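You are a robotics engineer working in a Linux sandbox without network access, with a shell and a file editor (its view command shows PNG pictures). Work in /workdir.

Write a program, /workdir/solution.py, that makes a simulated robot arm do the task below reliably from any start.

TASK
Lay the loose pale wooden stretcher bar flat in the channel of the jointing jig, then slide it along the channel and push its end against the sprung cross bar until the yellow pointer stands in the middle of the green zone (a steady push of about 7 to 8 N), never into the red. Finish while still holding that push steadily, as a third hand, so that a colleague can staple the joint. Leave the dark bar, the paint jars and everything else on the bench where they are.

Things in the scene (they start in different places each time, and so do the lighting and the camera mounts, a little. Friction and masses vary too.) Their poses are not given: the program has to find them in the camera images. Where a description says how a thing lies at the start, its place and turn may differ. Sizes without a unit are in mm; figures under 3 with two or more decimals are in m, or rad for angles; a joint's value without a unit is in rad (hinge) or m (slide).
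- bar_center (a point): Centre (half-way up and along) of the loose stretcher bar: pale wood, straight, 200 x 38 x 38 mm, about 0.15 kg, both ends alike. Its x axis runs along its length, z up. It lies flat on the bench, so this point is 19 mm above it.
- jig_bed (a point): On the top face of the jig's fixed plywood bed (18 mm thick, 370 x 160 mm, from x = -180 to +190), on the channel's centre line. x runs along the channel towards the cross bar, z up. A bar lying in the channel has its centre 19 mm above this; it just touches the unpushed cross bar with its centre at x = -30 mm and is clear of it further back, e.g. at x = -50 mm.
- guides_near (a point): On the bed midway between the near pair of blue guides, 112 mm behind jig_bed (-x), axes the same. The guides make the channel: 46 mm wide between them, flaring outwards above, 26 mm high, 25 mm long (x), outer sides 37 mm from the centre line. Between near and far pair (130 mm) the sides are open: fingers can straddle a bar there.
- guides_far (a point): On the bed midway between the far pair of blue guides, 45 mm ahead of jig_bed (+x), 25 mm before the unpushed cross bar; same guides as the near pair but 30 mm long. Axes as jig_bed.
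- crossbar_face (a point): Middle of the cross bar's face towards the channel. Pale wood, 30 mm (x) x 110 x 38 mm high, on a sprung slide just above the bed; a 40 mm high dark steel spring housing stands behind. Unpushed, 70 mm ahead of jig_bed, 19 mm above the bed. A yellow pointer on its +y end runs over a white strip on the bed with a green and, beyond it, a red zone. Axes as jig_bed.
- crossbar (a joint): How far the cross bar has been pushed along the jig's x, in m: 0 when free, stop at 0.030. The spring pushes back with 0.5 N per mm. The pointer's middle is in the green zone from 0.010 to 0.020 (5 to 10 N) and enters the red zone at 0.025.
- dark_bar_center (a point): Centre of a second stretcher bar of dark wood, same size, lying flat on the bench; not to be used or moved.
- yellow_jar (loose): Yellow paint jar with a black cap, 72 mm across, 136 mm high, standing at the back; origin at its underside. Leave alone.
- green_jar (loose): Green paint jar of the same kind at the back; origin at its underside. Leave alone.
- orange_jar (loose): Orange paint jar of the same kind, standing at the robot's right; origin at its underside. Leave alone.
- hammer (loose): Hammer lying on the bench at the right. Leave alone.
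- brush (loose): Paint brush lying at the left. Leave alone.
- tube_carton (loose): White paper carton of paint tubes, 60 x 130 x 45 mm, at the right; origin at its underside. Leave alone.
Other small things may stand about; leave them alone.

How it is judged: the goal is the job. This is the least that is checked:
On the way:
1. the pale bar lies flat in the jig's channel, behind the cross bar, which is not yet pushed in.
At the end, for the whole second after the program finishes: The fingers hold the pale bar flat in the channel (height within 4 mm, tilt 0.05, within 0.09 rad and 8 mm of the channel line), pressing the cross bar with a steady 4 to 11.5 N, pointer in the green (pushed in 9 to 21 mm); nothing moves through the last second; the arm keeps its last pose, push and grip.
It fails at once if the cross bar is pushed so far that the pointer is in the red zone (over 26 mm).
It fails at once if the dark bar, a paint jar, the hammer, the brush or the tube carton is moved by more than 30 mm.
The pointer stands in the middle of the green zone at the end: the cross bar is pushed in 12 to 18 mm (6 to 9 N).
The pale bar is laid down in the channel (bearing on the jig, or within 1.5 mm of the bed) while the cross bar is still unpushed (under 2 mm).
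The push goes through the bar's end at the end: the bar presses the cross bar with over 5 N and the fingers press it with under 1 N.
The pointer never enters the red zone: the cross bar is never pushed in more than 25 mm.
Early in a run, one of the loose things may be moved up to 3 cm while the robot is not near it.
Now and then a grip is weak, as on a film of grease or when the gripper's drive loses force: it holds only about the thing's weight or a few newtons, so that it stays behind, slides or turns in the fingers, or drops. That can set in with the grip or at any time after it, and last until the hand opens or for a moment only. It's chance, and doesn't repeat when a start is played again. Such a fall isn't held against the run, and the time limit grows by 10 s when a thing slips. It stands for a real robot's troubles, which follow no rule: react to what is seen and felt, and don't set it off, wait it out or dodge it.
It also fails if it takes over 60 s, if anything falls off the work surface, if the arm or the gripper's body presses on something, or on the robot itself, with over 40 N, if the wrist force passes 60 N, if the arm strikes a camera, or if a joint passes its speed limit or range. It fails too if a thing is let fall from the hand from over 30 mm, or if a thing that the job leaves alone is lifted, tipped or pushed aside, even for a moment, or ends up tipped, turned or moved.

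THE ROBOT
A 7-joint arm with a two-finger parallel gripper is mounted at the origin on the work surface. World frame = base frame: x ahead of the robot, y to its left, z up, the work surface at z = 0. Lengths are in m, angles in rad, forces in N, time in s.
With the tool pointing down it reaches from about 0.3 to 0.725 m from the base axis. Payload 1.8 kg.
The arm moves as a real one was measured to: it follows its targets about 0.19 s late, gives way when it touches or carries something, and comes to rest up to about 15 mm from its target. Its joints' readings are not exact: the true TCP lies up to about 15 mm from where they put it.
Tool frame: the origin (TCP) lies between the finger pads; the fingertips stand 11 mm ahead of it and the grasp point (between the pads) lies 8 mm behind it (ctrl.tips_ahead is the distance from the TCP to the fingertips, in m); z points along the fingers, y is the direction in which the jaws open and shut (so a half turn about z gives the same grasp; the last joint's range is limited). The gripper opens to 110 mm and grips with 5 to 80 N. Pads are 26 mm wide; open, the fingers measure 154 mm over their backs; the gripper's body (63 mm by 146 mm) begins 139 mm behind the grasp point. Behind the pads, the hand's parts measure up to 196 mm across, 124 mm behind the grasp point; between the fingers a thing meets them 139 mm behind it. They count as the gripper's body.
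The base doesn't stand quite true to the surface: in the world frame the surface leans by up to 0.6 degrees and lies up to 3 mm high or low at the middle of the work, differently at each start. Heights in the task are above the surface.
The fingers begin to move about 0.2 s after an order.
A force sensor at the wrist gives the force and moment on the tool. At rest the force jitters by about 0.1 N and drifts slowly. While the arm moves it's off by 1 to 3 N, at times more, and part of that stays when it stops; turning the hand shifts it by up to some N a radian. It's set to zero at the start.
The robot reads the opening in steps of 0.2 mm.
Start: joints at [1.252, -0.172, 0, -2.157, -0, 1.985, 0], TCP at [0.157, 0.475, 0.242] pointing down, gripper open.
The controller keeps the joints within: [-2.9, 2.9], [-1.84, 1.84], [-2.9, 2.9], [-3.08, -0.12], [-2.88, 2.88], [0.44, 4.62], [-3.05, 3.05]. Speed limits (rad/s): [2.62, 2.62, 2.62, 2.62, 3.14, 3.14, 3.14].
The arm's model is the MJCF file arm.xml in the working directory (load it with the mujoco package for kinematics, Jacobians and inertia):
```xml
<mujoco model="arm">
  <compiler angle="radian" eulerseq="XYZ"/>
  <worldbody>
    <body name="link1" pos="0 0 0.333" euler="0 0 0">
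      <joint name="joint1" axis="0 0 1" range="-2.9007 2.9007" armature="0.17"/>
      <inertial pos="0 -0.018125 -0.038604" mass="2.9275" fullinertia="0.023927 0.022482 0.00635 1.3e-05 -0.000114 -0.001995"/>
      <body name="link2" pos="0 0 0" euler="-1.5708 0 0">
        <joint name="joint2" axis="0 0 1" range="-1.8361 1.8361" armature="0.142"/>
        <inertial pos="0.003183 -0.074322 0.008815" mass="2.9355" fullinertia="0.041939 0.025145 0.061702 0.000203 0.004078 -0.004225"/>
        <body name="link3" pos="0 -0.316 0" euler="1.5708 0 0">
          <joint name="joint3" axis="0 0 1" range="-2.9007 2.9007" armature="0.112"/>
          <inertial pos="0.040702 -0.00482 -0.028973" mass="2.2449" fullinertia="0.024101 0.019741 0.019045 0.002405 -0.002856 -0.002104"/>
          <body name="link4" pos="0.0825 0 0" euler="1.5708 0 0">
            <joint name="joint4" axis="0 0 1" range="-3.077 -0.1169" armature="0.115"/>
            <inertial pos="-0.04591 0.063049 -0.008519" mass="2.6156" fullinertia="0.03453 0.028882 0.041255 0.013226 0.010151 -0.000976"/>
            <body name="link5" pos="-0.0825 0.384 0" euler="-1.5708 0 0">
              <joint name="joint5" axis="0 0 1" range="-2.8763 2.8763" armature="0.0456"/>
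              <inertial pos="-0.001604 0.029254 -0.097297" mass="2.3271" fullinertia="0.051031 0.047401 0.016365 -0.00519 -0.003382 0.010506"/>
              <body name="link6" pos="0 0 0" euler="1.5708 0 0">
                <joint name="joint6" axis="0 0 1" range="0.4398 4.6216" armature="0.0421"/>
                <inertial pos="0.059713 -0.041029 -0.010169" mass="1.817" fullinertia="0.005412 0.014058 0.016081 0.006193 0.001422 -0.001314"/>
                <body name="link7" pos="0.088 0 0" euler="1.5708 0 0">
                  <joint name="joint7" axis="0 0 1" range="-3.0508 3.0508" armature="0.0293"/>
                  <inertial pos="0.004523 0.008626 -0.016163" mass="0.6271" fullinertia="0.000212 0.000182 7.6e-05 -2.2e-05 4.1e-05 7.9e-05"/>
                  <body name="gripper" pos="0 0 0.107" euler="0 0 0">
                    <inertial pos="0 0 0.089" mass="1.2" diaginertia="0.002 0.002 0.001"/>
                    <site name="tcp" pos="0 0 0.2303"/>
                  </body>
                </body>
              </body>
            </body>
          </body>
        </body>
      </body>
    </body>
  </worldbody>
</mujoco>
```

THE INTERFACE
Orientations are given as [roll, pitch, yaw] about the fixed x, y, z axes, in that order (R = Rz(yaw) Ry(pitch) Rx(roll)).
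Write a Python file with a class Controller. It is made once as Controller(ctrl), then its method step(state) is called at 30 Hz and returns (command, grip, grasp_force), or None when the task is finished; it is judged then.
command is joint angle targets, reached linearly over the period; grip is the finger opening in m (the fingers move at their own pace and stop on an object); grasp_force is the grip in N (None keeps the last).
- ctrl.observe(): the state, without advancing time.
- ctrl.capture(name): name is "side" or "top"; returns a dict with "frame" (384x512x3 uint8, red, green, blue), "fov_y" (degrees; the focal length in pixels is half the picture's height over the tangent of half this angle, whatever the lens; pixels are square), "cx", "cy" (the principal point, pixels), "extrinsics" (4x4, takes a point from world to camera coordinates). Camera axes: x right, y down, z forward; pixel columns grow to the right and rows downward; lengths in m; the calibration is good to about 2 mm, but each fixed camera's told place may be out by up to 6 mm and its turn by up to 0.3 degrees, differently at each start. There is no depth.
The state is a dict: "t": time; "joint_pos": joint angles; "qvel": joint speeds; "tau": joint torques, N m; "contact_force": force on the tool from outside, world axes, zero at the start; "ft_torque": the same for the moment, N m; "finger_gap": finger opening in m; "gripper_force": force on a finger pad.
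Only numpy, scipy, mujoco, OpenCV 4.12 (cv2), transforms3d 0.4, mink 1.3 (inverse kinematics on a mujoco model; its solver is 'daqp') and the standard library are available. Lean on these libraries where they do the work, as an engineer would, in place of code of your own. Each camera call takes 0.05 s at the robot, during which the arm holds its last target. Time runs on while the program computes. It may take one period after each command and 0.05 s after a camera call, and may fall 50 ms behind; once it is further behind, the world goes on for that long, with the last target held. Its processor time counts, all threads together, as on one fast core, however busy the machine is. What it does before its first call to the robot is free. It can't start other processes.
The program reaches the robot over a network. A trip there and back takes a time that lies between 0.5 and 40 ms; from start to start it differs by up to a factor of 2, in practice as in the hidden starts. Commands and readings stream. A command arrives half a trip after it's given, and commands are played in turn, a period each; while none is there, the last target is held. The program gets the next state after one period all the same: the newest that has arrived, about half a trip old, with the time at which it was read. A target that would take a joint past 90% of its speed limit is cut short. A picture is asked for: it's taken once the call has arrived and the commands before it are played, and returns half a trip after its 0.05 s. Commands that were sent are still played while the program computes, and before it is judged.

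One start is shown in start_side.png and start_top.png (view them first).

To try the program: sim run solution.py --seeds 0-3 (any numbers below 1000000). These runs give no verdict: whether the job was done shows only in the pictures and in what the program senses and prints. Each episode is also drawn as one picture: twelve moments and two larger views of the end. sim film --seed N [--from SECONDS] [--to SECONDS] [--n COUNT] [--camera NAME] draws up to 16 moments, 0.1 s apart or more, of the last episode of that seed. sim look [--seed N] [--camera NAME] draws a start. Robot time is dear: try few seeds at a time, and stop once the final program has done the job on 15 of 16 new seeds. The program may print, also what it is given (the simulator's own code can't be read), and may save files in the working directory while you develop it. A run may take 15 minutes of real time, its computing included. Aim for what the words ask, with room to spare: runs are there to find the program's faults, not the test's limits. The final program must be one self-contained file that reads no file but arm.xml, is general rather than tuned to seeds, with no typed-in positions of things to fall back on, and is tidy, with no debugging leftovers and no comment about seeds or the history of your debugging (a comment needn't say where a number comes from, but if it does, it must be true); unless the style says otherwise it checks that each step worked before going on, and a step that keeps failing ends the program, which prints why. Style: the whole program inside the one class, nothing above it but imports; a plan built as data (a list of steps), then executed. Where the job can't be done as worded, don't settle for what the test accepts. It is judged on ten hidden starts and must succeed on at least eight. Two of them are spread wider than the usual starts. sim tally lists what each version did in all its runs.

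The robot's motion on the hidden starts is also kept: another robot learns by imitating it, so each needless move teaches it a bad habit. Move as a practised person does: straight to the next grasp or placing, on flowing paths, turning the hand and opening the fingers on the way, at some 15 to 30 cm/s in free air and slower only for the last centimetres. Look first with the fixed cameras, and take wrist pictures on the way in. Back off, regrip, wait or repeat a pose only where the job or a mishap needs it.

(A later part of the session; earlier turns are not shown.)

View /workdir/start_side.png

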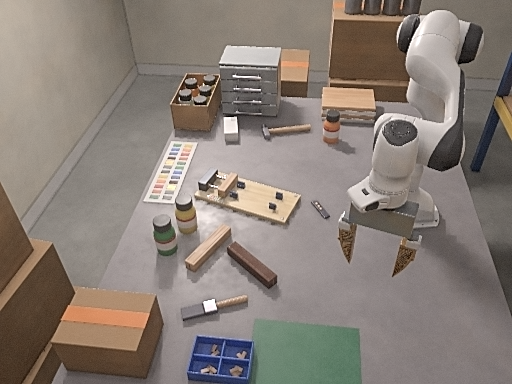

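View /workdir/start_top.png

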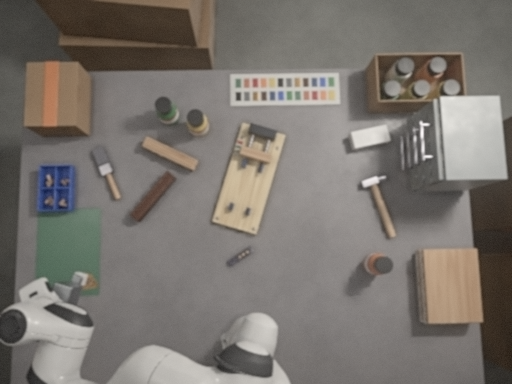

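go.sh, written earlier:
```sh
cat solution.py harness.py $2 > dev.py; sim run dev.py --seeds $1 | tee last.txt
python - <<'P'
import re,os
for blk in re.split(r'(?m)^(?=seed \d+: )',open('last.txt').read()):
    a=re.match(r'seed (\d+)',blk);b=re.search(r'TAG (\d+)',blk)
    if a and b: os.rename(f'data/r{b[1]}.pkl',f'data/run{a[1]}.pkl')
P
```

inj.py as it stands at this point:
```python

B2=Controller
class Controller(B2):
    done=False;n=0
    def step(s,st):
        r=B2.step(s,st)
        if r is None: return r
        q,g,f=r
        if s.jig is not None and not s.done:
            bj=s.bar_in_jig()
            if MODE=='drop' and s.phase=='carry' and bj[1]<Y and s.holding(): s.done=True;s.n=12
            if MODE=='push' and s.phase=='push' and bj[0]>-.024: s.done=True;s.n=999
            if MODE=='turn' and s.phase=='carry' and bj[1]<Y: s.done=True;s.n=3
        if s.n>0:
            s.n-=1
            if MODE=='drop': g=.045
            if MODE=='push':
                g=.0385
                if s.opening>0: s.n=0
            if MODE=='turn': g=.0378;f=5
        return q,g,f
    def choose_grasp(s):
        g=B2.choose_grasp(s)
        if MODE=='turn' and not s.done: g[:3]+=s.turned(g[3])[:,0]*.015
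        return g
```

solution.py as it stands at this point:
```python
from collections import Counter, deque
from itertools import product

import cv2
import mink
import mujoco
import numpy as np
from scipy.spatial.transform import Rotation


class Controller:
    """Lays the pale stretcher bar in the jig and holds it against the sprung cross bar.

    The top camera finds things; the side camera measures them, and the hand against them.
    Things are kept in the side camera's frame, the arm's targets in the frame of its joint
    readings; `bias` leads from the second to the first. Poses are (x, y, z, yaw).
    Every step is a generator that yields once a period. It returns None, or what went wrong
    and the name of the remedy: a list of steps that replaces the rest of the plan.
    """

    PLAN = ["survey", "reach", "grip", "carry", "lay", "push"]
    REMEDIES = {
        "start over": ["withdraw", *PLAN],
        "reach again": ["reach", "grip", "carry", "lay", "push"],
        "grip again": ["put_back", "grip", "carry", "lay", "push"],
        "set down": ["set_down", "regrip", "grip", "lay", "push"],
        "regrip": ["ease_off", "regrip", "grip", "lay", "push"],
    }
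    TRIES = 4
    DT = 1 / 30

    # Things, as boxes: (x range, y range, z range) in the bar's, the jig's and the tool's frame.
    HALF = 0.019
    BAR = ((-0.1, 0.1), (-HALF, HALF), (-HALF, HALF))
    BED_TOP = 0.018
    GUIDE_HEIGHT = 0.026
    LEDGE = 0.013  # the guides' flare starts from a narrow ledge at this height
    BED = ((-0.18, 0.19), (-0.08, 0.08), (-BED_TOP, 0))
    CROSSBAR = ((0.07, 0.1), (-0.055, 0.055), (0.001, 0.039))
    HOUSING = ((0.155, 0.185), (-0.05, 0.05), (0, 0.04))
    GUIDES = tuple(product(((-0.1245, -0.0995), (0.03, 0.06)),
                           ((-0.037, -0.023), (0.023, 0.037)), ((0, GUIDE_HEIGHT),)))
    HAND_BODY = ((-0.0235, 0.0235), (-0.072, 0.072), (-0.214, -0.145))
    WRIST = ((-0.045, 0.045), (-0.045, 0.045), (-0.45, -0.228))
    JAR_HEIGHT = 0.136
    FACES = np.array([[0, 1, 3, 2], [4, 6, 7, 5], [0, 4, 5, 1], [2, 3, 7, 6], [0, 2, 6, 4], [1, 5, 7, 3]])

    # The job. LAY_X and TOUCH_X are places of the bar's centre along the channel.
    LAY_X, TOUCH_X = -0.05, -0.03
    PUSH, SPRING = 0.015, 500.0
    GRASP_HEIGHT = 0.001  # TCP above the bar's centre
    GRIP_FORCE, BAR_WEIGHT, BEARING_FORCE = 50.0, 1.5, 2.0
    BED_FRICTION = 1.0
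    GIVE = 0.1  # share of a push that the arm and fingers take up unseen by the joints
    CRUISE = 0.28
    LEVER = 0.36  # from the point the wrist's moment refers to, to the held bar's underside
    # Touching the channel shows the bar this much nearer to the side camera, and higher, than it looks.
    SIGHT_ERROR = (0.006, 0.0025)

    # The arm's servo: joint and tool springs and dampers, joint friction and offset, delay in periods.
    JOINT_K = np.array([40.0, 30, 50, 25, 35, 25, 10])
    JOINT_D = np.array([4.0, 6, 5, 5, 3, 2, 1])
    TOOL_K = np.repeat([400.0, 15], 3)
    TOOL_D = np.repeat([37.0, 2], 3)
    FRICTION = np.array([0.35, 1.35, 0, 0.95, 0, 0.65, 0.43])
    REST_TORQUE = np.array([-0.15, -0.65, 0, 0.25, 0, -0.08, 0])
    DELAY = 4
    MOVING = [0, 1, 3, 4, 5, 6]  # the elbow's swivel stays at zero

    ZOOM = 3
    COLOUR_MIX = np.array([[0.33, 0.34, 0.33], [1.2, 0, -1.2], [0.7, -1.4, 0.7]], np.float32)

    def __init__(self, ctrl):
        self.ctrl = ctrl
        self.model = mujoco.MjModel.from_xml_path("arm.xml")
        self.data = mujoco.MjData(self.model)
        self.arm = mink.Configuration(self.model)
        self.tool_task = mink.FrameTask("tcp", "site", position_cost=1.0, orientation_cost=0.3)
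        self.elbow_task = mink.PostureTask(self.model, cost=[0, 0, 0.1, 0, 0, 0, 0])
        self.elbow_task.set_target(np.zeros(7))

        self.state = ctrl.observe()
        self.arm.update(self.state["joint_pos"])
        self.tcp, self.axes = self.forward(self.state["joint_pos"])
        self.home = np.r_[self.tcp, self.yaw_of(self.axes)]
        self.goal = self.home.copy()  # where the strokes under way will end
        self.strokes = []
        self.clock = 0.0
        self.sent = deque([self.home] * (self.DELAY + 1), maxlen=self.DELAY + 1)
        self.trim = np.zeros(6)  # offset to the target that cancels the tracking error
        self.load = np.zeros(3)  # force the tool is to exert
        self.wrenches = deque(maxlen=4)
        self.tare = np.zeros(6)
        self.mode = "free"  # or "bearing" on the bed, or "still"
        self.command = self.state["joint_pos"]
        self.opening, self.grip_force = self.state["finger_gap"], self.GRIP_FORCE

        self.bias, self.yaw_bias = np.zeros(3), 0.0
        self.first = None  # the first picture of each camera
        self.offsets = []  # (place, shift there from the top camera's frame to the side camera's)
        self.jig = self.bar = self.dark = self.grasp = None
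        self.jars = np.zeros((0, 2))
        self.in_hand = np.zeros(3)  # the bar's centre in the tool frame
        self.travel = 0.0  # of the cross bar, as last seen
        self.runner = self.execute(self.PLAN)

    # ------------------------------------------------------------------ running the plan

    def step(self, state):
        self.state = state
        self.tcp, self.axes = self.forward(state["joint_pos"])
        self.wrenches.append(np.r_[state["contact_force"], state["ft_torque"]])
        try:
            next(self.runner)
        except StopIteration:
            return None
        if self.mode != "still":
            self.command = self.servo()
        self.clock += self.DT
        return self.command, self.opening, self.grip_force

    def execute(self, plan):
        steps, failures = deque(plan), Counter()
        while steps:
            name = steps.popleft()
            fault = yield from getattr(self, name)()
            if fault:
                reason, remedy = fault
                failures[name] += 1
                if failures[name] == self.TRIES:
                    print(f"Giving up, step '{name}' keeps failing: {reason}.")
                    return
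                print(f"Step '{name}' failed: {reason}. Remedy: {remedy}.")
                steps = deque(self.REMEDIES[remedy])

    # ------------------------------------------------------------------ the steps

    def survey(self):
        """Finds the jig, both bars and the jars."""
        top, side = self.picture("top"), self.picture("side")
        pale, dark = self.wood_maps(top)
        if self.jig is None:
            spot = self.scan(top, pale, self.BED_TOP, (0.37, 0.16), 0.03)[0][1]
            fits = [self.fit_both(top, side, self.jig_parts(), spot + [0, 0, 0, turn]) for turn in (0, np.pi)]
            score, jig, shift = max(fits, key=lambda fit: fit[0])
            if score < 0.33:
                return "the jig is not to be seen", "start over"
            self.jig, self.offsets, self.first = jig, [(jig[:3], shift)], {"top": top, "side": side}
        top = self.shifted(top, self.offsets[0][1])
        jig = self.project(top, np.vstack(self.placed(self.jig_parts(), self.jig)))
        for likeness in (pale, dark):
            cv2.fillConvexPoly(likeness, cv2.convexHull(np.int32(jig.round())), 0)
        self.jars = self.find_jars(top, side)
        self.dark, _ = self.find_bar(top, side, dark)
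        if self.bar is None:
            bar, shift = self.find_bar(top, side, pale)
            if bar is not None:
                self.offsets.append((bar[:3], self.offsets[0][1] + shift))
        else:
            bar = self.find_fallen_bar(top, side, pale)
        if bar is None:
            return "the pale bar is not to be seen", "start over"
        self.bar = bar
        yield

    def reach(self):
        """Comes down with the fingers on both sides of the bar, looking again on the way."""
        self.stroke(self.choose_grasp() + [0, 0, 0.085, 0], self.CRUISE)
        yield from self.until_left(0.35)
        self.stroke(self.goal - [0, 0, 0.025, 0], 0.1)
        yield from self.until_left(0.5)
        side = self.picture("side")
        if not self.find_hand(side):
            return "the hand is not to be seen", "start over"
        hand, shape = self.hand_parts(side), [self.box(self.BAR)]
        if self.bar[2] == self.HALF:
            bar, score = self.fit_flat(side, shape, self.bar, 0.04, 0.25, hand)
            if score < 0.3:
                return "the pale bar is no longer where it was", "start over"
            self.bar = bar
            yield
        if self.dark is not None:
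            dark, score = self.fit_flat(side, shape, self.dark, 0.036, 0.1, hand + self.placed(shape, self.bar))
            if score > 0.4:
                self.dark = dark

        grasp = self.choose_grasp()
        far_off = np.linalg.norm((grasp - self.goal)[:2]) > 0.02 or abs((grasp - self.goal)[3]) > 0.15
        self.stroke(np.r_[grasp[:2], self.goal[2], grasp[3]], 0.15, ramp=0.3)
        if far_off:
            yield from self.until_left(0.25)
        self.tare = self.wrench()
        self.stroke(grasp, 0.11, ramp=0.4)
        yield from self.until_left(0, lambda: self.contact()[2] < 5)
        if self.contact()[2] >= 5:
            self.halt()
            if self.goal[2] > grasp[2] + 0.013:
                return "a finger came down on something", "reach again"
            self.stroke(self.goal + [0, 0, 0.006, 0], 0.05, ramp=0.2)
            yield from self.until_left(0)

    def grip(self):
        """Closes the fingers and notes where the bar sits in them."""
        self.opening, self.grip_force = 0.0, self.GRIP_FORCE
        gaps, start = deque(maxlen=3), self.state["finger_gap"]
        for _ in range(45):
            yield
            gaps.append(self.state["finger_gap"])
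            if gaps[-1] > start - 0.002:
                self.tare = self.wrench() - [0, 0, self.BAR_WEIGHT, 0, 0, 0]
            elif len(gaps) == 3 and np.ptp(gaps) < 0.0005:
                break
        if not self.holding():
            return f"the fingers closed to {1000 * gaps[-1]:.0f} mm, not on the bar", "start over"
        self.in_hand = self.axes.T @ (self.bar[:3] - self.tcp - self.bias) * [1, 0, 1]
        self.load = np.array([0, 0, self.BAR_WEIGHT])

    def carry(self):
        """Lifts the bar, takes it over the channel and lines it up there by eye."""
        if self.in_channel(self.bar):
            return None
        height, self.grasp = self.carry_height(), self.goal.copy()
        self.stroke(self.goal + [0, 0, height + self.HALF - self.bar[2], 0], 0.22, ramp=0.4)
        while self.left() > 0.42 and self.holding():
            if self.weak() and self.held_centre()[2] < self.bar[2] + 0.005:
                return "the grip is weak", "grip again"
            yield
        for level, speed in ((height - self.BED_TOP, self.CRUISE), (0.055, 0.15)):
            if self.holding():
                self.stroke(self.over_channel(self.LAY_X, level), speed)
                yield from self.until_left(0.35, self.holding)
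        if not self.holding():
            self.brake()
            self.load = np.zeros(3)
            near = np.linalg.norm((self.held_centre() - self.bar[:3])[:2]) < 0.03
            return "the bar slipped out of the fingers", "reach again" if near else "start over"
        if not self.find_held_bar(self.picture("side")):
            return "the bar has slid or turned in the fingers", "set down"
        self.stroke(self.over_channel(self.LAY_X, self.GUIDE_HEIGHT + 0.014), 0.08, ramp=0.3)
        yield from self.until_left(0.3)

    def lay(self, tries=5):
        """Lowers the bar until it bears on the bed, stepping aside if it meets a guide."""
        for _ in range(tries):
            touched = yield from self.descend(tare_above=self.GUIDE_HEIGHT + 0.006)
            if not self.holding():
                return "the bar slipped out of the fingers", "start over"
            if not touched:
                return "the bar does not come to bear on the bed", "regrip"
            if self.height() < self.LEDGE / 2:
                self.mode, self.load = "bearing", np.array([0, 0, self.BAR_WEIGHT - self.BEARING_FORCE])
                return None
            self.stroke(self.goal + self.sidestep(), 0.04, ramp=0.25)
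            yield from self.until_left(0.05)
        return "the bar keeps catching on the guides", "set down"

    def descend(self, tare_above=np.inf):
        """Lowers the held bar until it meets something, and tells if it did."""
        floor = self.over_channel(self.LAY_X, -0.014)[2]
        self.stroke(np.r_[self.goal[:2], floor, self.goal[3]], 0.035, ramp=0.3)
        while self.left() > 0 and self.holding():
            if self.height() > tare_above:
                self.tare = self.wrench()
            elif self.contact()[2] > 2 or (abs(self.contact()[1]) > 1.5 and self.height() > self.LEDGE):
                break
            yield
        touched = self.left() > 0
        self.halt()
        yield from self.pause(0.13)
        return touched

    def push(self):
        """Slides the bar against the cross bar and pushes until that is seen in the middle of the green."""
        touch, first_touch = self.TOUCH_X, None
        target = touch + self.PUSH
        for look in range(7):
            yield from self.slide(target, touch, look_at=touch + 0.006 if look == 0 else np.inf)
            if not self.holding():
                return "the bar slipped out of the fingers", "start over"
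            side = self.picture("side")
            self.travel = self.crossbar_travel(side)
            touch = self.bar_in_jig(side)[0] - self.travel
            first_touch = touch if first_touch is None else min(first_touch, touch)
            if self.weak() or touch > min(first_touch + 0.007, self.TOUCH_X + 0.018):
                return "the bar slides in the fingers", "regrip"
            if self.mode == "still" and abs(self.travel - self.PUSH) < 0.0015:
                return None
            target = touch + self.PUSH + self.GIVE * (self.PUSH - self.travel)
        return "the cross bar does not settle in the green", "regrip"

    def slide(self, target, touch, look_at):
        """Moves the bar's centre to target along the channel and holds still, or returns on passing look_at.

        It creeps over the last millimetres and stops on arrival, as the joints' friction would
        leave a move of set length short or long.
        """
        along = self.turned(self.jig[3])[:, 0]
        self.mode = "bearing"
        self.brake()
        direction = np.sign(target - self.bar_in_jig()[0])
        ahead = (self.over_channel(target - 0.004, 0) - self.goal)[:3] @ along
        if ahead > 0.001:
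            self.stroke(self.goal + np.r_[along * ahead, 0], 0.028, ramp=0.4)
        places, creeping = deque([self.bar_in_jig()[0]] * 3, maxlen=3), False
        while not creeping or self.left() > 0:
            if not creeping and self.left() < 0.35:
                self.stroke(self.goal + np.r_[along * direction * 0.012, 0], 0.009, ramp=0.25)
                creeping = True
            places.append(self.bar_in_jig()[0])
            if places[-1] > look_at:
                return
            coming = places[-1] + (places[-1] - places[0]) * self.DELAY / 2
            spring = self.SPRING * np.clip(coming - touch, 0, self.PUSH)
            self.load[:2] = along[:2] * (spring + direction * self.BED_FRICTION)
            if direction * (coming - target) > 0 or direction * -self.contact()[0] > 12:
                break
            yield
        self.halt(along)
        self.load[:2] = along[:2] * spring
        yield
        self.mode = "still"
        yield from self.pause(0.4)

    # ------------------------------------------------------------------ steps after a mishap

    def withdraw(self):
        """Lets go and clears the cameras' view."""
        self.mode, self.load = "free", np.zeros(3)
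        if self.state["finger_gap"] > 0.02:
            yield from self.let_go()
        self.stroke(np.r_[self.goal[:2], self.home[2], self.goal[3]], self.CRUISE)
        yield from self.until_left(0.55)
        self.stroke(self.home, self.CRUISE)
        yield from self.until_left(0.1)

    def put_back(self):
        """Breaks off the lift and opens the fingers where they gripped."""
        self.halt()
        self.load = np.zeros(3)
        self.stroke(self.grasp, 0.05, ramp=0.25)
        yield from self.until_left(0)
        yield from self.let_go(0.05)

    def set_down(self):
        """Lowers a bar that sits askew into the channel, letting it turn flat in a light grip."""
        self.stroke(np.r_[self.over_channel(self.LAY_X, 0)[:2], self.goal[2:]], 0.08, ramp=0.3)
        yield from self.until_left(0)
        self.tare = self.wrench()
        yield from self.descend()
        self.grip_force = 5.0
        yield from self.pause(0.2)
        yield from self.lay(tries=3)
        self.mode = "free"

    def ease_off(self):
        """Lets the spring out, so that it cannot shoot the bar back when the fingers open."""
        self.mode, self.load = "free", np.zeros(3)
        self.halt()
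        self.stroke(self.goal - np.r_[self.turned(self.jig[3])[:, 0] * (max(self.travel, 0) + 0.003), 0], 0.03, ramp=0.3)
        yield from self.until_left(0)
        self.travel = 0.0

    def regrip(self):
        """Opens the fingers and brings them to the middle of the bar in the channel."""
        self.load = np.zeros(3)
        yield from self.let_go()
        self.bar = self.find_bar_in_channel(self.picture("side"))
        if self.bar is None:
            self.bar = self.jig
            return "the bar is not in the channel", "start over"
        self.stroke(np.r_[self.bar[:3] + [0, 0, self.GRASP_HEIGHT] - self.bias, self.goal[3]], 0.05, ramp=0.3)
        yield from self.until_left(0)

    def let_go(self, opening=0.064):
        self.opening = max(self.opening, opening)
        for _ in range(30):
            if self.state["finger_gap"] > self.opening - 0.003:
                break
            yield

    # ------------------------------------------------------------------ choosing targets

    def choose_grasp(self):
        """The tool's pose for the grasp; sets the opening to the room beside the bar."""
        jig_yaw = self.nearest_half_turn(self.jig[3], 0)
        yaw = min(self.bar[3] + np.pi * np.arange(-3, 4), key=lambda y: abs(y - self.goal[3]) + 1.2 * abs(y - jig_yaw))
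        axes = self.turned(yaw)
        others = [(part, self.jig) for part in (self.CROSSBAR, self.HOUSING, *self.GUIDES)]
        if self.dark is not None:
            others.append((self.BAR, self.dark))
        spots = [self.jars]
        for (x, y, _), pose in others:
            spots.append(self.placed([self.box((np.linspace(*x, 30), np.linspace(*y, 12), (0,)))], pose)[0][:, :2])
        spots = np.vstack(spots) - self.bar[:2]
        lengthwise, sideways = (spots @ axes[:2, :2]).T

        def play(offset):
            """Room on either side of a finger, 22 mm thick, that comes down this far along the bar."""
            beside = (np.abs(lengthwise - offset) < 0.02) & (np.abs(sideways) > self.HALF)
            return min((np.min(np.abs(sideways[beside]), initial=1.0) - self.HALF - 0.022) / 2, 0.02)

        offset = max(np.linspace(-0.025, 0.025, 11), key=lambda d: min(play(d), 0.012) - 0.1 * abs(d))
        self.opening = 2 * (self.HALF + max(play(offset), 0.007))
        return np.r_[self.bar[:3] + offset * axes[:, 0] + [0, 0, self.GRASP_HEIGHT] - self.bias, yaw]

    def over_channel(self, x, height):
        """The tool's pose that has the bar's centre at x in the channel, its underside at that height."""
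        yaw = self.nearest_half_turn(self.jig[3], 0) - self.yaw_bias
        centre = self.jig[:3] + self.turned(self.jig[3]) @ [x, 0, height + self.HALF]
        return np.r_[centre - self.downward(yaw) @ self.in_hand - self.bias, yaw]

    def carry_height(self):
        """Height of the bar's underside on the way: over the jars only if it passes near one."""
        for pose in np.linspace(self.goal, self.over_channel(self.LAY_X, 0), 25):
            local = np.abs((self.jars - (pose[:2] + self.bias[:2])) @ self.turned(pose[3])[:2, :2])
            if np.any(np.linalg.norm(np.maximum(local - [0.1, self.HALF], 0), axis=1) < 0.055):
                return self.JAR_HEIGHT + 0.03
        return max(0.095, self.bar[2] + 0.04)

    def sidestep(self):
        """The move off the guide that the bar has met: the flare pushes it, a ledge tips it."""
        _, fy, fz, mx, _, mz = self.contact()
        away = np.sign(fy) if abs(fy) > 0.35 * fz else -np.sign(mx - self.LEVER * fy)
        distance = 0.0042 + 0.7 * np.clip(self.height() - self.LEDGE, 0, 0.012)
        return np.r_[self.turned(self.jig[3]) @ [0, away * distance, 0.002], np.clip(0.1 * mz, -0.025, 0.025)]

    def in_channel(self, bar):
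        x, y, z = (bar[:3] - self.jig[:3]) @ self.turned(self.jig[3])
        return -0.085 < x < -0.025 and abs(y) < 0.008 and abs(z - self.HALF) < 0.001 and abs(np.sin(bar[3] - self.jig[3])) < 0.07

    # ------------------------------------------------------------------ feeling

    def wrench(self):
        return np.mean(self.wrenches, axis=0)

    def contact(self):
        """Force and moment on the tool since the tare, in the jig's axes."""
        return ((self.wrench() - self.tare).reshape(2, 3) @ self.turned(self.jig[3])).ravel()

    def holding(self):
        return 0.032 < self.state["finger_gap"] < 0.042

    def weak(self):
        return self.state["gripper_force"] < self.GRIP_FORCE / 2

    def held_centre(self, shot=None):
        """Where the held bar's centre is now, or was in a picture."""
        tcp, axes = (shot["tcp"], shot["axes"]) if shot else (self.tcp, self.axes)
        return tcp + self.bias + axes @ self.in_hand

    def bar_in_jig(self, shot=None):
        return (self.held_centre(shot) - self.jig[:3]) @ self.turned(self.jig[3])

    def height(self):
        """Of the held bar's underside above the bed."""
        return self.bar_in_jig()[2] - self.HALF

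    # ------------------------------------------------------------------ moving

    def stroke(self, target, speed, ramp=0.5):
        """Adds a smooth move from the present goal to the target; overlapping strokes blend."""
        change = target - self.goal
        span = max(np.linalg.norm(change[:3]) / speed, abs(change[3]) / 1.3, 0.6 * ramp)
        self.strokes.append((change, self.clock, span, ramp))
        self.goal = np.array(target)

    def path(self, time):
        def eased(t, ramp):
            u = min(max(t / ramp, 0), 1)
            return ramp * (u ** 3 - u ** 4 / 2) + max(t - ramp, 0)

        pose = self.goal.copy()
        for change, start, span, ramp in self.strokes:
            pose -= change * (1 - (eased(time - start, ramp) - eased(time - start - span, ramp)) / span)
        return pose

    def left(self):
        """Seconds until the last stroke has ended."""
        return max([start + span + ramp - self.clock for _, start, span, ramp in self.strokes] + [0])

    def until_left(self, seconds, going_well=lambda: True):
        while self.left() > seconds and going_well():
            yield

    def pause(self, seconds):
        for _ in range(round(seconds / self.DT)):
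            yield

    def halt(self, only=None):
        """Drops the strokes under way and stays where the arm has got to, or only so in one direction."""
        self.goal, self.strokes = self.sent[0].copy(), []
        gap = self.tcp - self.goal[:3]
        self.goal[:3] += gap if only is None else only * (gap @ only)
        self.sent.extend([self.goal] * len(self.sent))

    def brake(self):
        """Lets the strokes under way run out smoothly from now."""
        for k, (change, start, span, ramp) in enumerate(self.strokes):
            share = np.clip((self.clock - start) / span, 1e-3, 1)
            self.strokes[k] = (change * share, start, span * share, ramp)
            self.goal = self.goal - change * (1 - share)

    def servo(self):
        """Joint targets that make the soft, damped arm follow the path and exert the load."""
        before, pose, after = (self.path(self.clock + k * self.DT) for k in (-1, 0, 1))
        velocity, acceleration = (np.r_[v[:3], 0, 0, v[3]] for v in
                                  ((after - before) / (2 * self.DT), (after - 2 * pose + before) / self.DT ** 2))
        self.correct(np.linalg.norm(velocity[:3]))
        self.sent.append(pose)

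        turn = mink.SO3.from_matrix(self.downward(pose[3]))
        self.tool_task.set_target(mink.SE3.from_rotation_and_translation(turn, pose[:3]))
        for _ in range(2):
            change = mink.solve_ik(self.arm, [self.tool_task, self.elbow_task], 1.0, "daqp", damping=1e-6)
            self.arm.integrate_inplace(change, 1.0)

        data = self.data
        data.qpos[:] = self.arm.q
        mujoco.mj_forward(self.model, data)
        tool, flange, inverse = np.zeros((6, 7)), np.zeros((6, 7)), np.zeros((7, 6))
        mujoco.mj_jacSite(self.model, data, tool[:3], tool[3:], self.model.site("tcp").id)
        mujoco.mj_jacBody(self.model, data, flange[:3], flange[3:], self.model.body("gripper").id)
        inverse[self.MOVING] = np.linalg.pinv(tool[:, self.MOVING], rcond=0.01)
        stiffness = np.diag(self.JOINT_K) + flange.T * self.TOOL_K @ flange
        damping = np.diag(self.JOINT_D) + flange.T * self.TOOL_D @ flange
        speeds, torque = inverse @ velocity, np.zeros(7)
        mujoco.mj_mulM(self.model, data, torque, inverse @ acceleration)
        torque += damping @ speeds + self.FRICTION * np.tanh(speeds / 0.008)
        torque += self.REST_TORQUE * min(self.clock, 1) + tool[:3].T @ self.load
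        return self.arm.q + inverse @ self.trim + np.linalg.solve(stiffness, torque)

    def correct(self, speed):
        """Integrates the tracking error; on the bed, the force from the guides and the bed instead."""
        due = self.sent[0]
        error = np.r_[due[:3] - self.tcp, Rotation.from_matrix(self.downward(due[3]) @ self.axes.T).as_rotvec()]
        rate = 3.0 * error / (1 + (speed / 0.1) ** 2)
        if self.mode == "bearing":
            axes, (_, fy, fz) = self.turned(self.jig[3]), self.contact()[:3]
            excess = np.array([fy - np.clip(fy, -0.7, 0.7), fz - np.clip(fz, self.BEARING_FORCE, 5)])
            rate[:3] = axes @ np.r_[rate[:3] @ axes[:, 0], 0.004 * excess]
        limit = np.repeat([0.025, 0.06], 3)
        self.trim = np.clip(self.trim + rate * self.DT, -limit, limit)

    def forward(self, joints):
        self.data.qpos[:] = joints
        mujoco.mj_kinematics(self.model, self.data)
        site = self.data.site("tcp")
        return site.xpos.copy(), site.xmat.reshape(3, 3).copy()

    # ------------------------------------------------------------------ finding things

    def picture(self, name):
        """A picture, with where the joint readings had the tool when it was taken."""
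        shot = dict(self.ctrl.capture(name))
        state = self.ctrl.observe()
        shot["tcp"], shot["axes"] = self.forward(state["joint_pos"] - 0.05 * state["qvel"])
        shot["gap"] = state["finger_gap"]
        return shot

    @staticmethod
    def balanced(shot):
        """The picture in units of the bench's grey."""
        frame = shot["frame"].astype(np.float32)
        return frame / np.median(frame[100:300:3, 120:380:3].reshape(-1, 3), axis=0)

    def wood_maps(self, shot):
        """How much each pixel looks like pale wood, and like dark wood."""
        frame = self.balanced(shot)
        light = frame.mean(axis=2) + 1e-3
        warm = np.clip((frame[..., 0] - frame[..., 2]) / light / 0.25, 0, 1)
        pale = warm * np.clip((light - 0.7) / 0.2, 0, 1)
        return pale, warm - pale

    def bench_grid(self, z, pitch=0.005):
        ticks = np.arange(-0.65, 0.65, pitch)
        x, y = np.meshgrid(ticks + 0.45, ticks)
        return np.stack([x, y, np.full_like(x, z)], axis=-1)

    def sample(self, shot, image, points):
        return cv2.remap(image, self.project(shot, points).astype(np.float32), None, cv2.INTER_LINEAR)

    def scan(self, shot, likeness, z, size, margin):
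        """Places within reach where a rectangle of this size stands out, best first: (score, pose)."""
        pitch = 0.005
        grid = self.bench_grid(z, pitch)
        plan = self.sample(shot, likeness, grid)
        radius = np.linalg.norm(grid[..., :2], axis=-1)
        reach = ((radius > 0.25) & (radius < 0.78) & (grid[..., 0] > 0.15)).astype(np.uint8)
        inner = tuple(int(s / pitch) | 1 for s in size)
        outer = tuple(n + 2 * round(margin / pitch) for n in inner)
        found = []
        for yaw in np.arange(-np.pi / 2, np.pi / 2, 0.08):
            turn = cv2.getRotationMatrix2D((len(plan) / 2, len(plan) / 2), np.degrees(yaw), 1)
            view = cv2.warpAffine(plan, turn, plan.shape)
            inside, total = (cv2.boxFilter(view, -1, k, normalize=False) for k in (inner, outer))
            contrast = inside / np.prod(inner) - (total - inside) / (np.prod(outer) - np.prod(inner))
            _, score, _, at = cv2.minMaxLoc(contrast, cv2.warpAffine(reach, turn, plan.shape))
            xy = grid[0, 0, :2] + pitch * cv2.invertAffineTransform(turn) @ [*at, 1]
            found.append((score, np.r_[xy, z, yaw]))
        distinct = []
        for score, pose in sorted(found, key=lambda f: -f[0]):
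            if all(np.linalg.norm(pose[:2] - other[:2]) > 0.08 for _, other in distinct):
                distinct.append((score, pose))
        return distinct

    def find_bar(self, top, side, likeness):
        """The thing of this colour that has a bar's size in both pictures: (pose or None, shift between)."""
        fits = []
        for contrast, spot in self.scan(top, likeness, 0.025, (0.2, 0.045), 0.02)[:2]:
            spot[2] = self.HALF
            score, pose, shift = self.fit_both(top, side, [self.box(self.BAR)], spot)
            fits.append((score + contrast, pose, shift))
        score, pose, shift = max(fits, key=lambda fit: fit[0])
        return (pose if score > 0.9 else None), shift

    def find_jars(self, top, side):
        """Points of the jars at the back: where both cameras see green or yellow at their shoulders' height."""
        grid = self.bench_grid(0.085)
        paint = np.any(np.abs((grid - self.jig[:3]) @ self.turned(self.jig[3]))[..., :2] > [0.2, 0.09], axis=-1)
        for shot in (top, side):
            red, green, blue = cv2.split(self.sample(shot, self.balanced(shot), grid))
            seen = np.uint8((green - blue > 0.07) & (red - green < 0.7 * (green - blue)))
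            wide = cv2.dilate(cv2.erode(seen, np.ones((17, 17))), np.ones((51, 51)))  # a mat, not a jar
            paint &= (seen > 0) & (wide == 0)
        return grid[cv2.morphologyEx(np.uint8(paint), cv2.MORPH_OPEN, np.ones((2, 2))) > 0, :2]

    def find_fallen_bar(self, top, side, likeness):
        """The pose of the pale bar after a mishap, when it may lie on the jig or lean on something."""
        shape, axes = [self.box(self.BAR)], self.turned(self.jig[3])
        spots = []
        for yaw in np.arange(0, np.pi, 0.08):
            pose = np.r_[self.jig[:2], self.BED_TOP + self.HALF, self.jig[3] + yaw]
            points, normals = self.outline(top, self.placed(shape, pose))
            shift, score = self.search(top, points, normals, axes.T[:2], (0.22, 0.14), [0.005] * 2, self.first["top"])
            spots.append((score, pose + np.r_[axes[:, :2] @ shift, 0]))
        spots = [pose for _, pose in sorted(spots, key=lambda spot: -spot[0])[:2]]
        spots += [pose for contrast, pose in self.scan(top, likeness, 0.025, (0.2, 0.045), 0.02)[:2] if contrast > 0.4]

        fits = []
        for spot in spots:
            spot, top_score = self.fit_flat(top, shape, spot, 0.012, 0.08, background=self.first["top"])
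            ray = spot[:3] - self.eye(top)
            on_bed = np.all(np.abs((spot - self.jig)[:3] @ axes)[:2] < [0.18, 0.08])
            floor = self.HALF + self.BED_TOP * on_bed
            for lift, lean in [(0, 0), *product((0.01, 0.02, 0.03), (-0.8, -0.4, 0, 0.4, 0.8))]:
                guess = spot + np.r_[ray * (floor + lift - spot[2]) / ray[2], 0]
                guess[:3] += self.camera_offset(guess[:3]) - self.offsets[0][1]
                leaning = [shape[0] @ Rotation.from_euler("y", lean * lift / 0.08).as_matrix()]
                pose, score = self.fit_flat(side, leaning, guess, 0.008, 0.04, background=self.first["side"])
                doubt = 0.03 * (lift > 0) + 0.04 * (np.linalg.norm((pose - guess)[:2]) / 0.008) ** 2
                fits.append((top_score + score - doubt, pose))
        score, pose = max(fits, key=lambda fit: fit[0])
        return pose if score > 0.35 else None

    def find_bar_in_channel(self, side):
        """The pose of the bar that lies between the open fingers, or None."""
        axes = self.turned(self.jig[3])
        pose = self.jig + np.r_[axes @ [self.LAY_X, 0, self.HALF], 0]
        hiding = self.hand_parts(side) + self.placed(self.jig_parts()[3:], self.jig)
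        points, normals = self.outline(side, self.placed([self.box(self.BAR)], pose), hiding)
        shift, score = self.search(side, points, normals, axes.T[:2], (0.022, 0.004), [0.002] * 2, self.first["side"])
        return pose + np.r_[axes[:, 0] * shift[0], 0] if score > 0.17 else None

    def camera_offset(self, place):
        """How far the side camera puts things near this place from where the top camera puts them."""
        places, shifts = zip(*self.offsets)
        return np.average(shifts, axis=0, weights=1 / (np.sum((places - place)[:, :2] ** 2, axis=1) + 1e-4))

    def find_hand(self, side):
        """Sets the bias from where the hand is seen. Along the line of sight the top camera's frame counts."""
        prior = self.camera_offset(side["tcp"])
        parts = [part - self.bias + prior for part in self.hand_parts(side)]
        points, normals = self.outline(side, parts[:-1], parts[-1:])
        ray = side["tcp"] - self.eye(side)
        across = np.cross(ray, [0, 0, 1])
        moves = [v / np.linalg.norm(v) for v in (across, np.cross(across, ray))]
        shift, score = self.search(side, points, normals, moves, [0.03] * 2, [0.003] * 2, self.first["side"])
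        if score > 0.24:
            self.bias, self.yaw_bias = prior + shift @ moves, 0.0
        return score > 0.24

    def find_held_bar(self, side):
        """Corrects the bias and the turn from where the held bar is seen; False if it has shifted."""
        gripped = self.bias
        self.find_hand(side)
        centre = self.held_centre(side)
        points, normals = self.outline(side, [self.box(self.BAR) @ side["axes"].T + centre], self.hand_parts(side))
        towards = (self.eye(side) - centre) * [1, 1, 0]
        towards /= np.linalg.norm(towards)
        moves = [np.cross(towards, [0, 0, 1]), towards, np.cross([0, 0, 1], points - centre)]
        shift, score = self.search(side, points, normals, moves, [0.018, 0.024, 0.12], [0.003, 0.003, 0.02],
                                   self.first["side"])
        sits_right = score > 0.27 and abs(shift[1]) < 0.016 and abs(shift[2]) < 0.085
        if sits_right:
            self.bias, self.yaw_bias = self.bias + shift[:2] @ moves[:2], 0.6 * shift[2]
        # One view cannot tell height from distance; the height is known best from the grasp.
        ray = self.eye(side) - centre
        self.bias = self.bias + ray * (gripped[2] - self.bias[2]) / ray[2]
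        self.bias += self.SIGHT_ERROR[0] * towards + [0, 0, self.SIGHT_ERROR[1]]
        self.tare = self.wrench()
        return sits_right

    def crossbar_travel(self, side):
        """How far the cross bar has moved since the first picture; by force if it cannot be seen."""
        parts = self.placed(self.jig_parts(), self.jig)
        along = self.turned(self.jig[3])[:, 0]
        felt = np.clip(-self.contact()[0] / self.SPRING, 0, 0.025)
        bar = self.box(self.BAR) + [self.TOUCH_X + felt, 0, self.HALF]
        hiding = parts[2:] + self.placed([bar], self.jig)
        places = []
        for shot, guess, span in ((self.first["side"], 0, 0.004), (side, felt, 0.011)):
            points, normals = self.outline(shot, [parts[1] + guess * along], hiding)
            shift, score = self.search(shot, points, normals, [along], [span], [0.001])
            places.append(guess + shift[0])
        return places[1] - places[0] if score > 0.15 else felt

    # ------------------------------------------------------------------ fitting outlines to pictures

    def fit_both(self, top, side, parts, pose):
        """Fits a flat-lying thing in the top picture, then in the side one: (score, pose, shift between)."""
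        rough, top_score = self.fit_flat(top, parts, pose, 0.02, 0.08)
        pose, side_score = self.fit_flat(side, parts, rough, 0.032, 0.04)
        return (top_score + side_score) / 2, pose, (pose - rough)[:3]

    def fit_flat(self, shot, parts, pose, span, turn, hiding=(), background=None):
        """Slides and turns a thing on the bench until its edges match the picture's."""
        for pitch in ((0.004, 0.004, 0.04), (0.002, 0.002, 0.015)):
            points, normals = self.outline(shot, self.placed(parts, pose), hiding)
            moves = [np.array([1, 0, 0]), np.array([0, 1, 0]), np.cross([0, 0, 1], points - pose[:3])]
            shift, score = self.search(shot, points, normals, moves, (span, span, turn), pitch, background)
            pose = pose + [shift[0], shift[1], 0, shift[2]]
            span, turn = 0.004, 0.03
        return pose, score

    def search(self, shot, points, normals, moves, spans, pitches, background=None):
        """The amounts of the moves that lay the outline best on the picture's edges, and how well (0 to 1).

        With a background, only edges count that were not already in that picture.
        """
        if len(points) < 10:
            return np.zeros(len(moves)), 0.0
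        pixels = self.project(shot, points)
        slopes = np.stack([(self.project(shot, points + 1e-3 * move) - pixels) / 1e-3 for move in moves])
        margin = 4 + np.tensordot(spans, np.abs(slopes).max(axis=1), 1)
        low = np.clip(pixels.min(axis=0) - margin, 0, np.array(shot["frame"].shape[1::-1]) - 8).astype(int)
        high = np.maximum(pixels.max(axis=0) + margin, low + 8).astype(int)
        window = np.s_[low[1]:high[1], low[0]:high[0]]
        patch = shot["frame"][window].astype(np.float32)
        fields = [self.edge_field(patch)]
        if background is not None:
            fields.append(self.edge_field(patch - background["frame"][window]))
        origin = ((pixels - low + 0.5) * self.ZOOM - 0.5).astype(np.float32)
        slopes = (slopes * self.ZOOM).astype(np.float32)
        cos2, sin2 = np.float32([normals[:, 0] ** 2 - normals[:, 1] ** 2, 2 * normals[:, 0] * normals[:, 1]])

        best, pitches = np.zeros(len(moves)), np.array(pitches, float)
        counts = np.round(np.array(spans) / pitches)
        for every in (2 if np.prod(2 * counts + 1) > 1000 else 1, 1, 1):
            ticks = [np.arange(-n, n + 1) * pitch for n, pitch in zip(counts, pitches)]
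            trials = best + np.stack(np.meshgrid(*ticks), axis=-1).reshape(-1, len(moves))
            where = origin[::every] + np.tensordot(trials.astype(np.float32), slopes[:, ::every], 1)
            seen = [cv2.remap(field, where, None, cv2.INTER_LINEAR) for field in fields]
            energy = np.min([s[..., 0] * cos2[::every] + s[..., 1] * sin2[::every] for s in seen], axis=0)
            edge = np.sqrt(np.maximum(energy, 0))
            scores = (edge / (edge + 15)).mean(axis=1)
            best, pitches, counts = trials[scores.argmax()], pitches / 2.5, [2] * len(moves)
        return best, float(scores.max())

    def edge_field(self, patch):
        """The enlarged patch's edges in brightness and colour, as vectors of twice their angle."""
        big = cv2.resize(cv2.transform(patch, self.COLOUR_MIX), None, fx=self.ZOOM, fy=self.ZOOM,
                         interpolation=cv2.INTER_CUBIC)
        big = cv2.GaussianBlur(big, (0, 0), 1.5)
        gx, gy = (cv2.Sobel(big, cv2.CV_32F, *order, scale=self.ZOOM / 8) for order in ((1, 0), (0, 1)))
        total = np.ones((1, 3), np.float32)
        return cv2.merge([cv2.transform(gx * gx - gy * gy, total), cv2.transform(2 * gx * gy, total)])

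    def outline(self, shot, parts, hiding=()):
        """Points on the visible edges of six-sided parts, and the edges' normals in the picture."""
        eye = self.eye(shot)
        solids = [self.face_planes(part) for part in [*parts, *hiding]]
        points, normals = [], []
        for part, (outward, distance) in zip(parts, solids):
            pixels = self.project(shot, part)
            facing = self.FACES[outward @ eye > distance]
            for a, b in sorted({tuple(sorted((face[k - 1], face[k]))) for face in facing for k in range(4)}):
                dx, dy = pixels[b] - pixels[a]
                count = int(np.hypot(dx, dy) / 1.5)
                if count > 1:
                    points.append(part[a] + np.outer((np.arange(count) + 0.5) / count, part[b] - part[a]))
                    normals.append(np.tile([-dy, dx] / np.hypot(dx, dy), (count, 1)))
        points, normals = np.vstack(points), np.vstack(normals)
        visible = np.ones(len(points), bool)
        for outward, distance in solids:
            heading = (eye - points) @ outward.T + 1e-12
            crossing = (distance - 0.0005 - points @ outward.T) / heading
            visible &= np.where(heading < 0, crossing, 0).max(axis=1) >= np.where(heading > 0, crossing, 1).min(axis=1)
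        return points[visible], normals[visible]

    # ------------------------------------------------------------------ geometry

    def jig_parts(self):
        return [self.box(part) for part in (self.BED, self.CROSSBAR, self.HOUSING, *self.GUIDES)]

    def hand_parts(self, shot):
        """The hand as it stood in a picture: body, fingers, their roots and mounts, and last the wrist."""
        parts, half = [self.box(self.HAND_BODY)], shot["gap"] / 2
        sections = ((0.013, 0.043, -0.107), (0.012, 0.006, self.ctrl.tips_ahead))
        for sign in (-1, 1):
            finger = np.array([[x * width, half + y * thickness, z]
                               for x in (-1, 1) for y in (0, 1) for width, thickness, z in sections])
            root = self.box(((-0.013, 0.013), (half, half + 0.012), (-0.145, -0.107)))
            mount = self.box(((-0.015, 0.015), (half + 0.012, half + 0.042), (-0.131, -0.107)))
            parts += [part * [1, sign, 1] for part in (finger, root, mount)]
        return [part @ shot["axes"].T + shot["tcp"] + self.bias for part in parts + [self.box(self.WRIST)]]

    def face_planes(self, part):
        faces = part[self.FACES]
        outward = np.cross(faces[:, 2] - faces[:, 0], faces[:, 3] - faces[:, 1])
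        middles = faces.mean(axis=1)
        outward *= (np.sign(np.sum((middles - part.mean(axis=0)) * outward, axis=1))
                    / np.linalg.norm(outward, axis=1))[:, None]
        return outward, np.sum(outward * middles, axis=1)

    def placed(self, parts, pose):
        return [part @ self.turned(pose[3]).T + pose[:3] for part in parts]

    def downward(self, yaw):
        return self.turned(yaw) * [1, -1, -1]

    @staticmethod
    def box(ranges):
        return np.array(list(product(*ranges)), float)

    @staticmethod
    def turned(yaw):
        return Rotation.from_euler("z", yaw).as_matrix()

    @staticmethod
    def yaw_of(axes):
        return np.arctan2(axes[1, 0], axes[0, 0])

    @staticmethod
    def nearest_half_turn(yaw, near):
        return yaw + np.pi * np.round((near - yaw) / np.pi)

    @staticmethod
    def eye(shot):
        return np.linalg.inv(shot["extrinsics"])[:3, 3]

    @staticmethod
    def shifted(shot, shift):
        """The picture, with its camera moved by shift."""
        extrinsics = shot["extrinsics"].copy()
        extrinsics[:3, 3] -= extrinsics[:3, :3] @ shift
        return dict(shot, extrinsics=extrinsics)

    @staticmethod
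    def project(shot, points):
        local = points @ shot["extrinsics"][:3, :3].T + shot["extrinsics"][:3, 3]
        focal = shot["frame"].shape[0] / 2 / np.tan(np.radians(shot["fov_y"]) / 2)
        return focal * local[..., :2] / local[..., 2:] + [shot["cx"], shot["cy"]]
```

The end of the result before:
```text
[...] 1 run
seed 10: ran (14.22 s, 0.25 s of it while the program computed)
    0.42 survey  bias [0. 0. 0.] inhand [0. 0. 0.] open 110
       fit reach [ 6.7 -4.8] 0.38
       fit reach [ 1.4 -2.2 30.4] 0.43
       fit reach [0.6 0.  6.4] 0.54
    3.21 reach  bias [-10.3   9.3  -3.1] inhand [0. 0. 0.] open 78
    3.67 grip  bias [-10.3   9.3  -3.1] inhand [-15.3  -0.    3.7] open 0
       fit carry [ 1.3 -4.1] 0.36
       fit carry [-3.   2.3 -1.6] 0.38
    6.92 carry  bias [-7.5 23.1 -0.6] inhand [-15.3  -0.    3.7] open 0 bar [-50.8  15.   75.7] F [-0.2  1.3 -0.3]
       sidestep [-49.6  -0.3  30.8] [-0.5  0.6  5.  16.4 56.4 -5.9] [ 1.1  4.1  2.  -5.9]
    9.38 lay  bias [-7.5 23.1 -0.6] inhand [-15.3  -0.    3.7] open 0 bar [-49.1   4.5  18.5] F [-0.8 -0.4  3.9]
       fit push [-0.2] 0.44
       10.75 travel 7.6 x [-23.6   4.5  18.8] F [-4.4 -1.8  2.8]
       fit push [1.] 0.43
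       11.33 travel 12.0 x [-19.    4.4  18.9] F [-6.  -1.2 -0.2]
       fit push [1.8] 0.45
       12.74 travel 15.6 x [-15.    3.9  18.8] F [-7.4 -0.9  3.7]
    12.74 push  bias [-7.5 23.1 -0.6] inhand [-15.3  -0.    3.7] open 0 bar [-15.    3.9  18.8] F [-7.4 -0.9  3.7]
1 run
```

```bash
cd /workdir; python - <<'E'
exec(open('ed.py').read())
rep("(0.006, 0.0025)","(0.004, 0.0015)")
cut("        places, creeping","            spring =",'''        creeping = False
        while not creeping or self.left() > 0:
            if not creeping and self.left() < 0.35:
                self.stroke(self.goal + np.r_[along * direction * 0.012, 0], 0.009, ramp=0.25)
                creeping = True
            if self.bar_in_jig()[0] > look_at:
                return
            later, _ = self.forward(self.state["joint_pos"] + self.state["qvel"] * self.DELAY * self.DT)
            coming = self.bar_in_jig()[0] + (later - self.tcp) @ along
''')
rep("        return np.r_[self.bar[:3] + offset * axes[:, 0] + [0, 0, self.GRASP_HEIGHT] - self.bias, yaw]",'''        place = self.bar[:3] + offset * axes[:, 0] + [0, 0, self.GRASP_HEIGHT]
        if any(self.over_bed(place + sign * (self.opening / 2 + 0.015) * axes[:, 1], 0.01) for sign in (-1, 1)):
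            place[2] = max(place[2], self.BED_TOP + self.ctrl.tips_ahead + 0.001)
        return np.r_[place - self.bias, yaw]''')
rep("    def in_channel",'''    def over_bed(self, points, margin=0.0):
        local = ((points - self.jig[:3]) @ self.turned(self.jig[3]))[..., :2]
        low, high = np.transpose(self.BED[:2])
        return np.all((local > low - margin) & (local < high + margin), axis=-1)

    def in_channel''')
rep("""            on_bed = np.all(np.abs((spot - self.jig)[:3] @ axes)[:2] < [0.18, 0.08])
            floor = self.HALF + self.BED_TOP * on_bed
""","            floor = self.HALF + self.BED_TOP * self.over_bed(spot[:3])\n")
cut("        paint = np.any(","        for shot in (top, side):","        paint = ~self.over_bed(grid, 0.01)\n")
rep("self.goal + [0, 0, 0.006, 0], 0.05","self.goal + [0, 0, 0.004, 0], 0.05")
save()
E
sed -i "s/if MODE=='turn' and s.phase=='carry' and bj\[1\]<Y: s.done=True;s.n=3/if MODE=='turn' and s.phase=='carry' and bj[1]<Y: s.done=True;s.n=9/; s/g=.0378;f=5/g=.0379;f=5/" inj.py
. fn.sh; inj turn 0.2 10;  bash go.sh 11-16 | grep -E "^seed.*ran|fit carry|fit reach|sidestep|lay|travel|Step|CRASH|Giv|wrist"
```

```text
seed 10: ran (13.44 s, 0.25 s of it while the program computed)
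    0.42 survey  bias [0. 0. 0.] inhand [0. 0. 0.] open 110
       fit reach [ 6.7 -4.8] 0.38
       fit reach [ 1.4 -2.2 30.4] 0.43
       fit reach [0.6 0.  6.4] 0.54
    3.21 reach  bias [-10.3   9.3  -3.1] inhand [0. 0. 0.] open 78
    3.67 grip  bias [-10.3   9.3  -3.1] inhand [-15.3  -0.    3.7] open 0
       fit carry [ 1.3 -4.3] 0.36
       fit carry [ -1.2   6.  -32.8] 0.38
    6.92 carry  bias [-5.9 25.4 -1.6] inhand [-15.3  -0.    3.7] open 0 bar [-49.9  17.3  74.9] F [-0.2  1.4 -0.3]
       sidestep [-48.3   0.7  27.9] [ -0.8   1.4   5.1  47.2  30.1 -12.3] [  1.1   4.1   2.  -12.3]
    9.42 lay  bias [-5.9 25.4 -1.6] inhand [-15.3  -0.    3.7] open 0 bar [-48.2   5.   19.1] F [-1.3 -0.7  4.6]
       fit push [-0.4] 0.44
       10.75 travel 5.9 x [-23.2   5.8  19.4] F [-3.7 -0.9  2.3]
       fit push [1.4] 0.48
       11.97 travel 15.1 x [-12.5   5.8  19.4] F [-7.4 -1.1  2.1]
    11.97 push  bias [-5.9 25.4 -1.6] inhand [-15.3  -0.    3.7] open 0 bar [-12.5   5.8  19.4] F [-7.4 -1.1  2.1]
1 run
seed 11: ran (14.63 s, 0.23 s of it while the program computed)
  peaks (forces smoothed over 0.04 s; joint_speed as a share of its limit): {'wrist_N': 8.87, 'joint_speed': 0.28}
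       fit reach [16.2 -2.5] 0.52
       fit reach [ 0.6 -1.4  0. ] 0.62
       fit reach [-0.6  0.   6.4] 0.53
       fit carry [ 8.3 -3.5] 0.43
       fit carry [-3.  6. 52.] 0.49
       sidestep [-47.6   0.   35.2] [-1.  -0.1  3.7 -0.2  0.9 -0.5] [-2.4 -6.   2.  -0.5]
       sidestep [-49.9  -2.6  39.9] [-0.   1.1  0.5 42.3 -6.7 10.5] [ 3.6  9.   2.  10.5]
    10.43 lay  bias [ 1.5 13.2 -0.3] inhand [-0.6 -0.   4.5] open 0 bar [-48.8   6.7  21.5] F [-1.7 -0.9  3.9]
       11.67 travel 4.1 x [-23.8   6.5  22.8] F [-2.  -0.8  1.1]
       13.18 travel 15.7 x [-10.9   6.1  22.9] F [-7.8 -0.   2.2]
seed 12: ran (13.05 s, 0.33 s of it while the program computed)
  peaks (forces smoothed over 0.04 s; joint_speed as a share of its limit): {'wrist_N': 9.36, 'joint_speed': 0.31}
       fit reach [ 3.7 -4.8] 0.48
       fit reach [0.6 0.  6.4] 0.59
       fit reach [0.6 0.6 6.4] 0.70
       fit carry [ 2.5 -6.5] 0.49
       fit carry [  0.    3.  -15.2] 0.59
       sidestep [-49.5  -0.1  32.7] [-0.7  1.   5.5 18.  75.1 -8.2] [ 1.1  4.6  2.  -8.2]
    9.18 lay  bias [-0.4  8.  -1.6] inhand [-1.   0.   4.3] open 0 bar [-49.4   5.1  20.1] F [-0.6  0.1  4.4]
       10.54 travel 7.2 x [-23.8   7.3  20.6] F [-3.8 -0.7  2.6]
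       11.58 travel 15.9 x [-14.4   7.4  20.9] F [-7.8 -1.   2.2]
seed 13: ran (13.27 s, 0.21 s of it while the program computed)
  peaks (forces smoothed over 0.04 s; joint_speed as a share of its limit): {'wrist_N': 8.7, 'joint_speed': 0.25}
       fit reach [ 0.  -7.7] 0.39
       fit reach [ -6.4 -26.4   0. ] 0.55
       fit reach [-0.6 -0.6 -6.4] 0.56
       fit carry [-5.2 -5.5] 0.35
       fit carry [0.7 2.5 4.8] 0.48
    9.05 lay  bias [-6.2  9.2 -3.3] inhand [-1.2 -0.   4.6] open 0 bar [-49.3  -0.1  17.8] F [-1.4  0.1  4.9]
       10.32 travel 4.0 x [-23.   -2.4  18. ] F [-1.9 -0.2  1.5]
       11.82 travel 15.5 x [-10.2  -3.   18.1] F [-8.2 -0.2  2.6]
seed 14: ran (13.31 s, 0.22 s of it while the program computed)
  peaks (forces smoothed over 0.04 s; joint_speed as a share of its limit): {'wrist_N': 9.07, 'joint_speed': 0.31}
       fit reach [  7.8 -10.7] 0.45
       fit reach [ 0.   0.  -6.4] 0.57
       fit reach [0. 0. 0.] 0.59
       fit carry [ 5.3 -6.7] 0.55
       fit carry [-7.8 11.3 59.2] 0.60
    9.24 lay  bias [-8.4  7.7 -6.2] inhand [-0.1 -0.   4.4] open 0 bar [-49.4   0.3  19.4] F [-1.8  1.7  6.6]
       10.51 travel 6.7 x [-23.4   0.   19.9] F [-3.9  0.4  2.1]
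       11.85 travel 15.2 x [-13.5  -0.7  20.1] F [-8.2  0.3  2.4]
seed 15: ran (13.01 s, 0.33 s of it while the program computed)
  peaks (forces smoothed over 0.04 s; joint_speed as a share of its limit): {'wrist_N': 8.58, 'joint_speed': 0.3}
       fit reach [ 7.2 -5.5] 0.43
       fit reach [0. 0. 0.] 0.62
       fit reach [0.6 0.  6.4] 0.67
       fit carry [ 4.  -1.8] 0.41
       fit carry [-4.3 15.7 35.2] 0.55
    8.80 lay  bias [-14.9  21.5  -2.6] inhand [-0.5  0.   4.1] open 0 bar [-49.4  -0.6  18.1] F [-1.   0.1  4.3]
       10.07 travel 4.3 x [-23.7  -0.6  18.5] F [-1.8  0.3  2.1]
       11.55 travel 14.6 x [-10.8  -0.7  18.7] F [-7.4 -1.4  2.6]
seed 16: ran (12.82 s, 0.3 s of it while the program computed)
  peaks (forces smoothed over 0.04 s; joint_speed as a share of its limit): {'wrist_N': 8.57, 'joint_speed': 0.3}
       fit reach [11.5  0. ] 0.36
       fit reach [ -6.4 -16.   22.4] 0.51
       fit reach [0.6 0.  0. ] 0.64
       fit carry [ 6. -3.] 0.42
       fit carry [ -2.4  -1.7 -13.6] 0.60
    9.06 lay  bias [ 1.9 -0.1  1.5] inhand [-0.5  0.   4.7] open 0 bar [-49.9  -0.7  23.3] F [-1.5  0.8  5.2]
       10.43 travel 7.8 x [-23.5  -1.2  23.6] F [-4.1  0.6  2.2]
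       11.37 travel 15.1 x [-15.   -1.3  23.8] F [-7.9  0.9  2. ]
```

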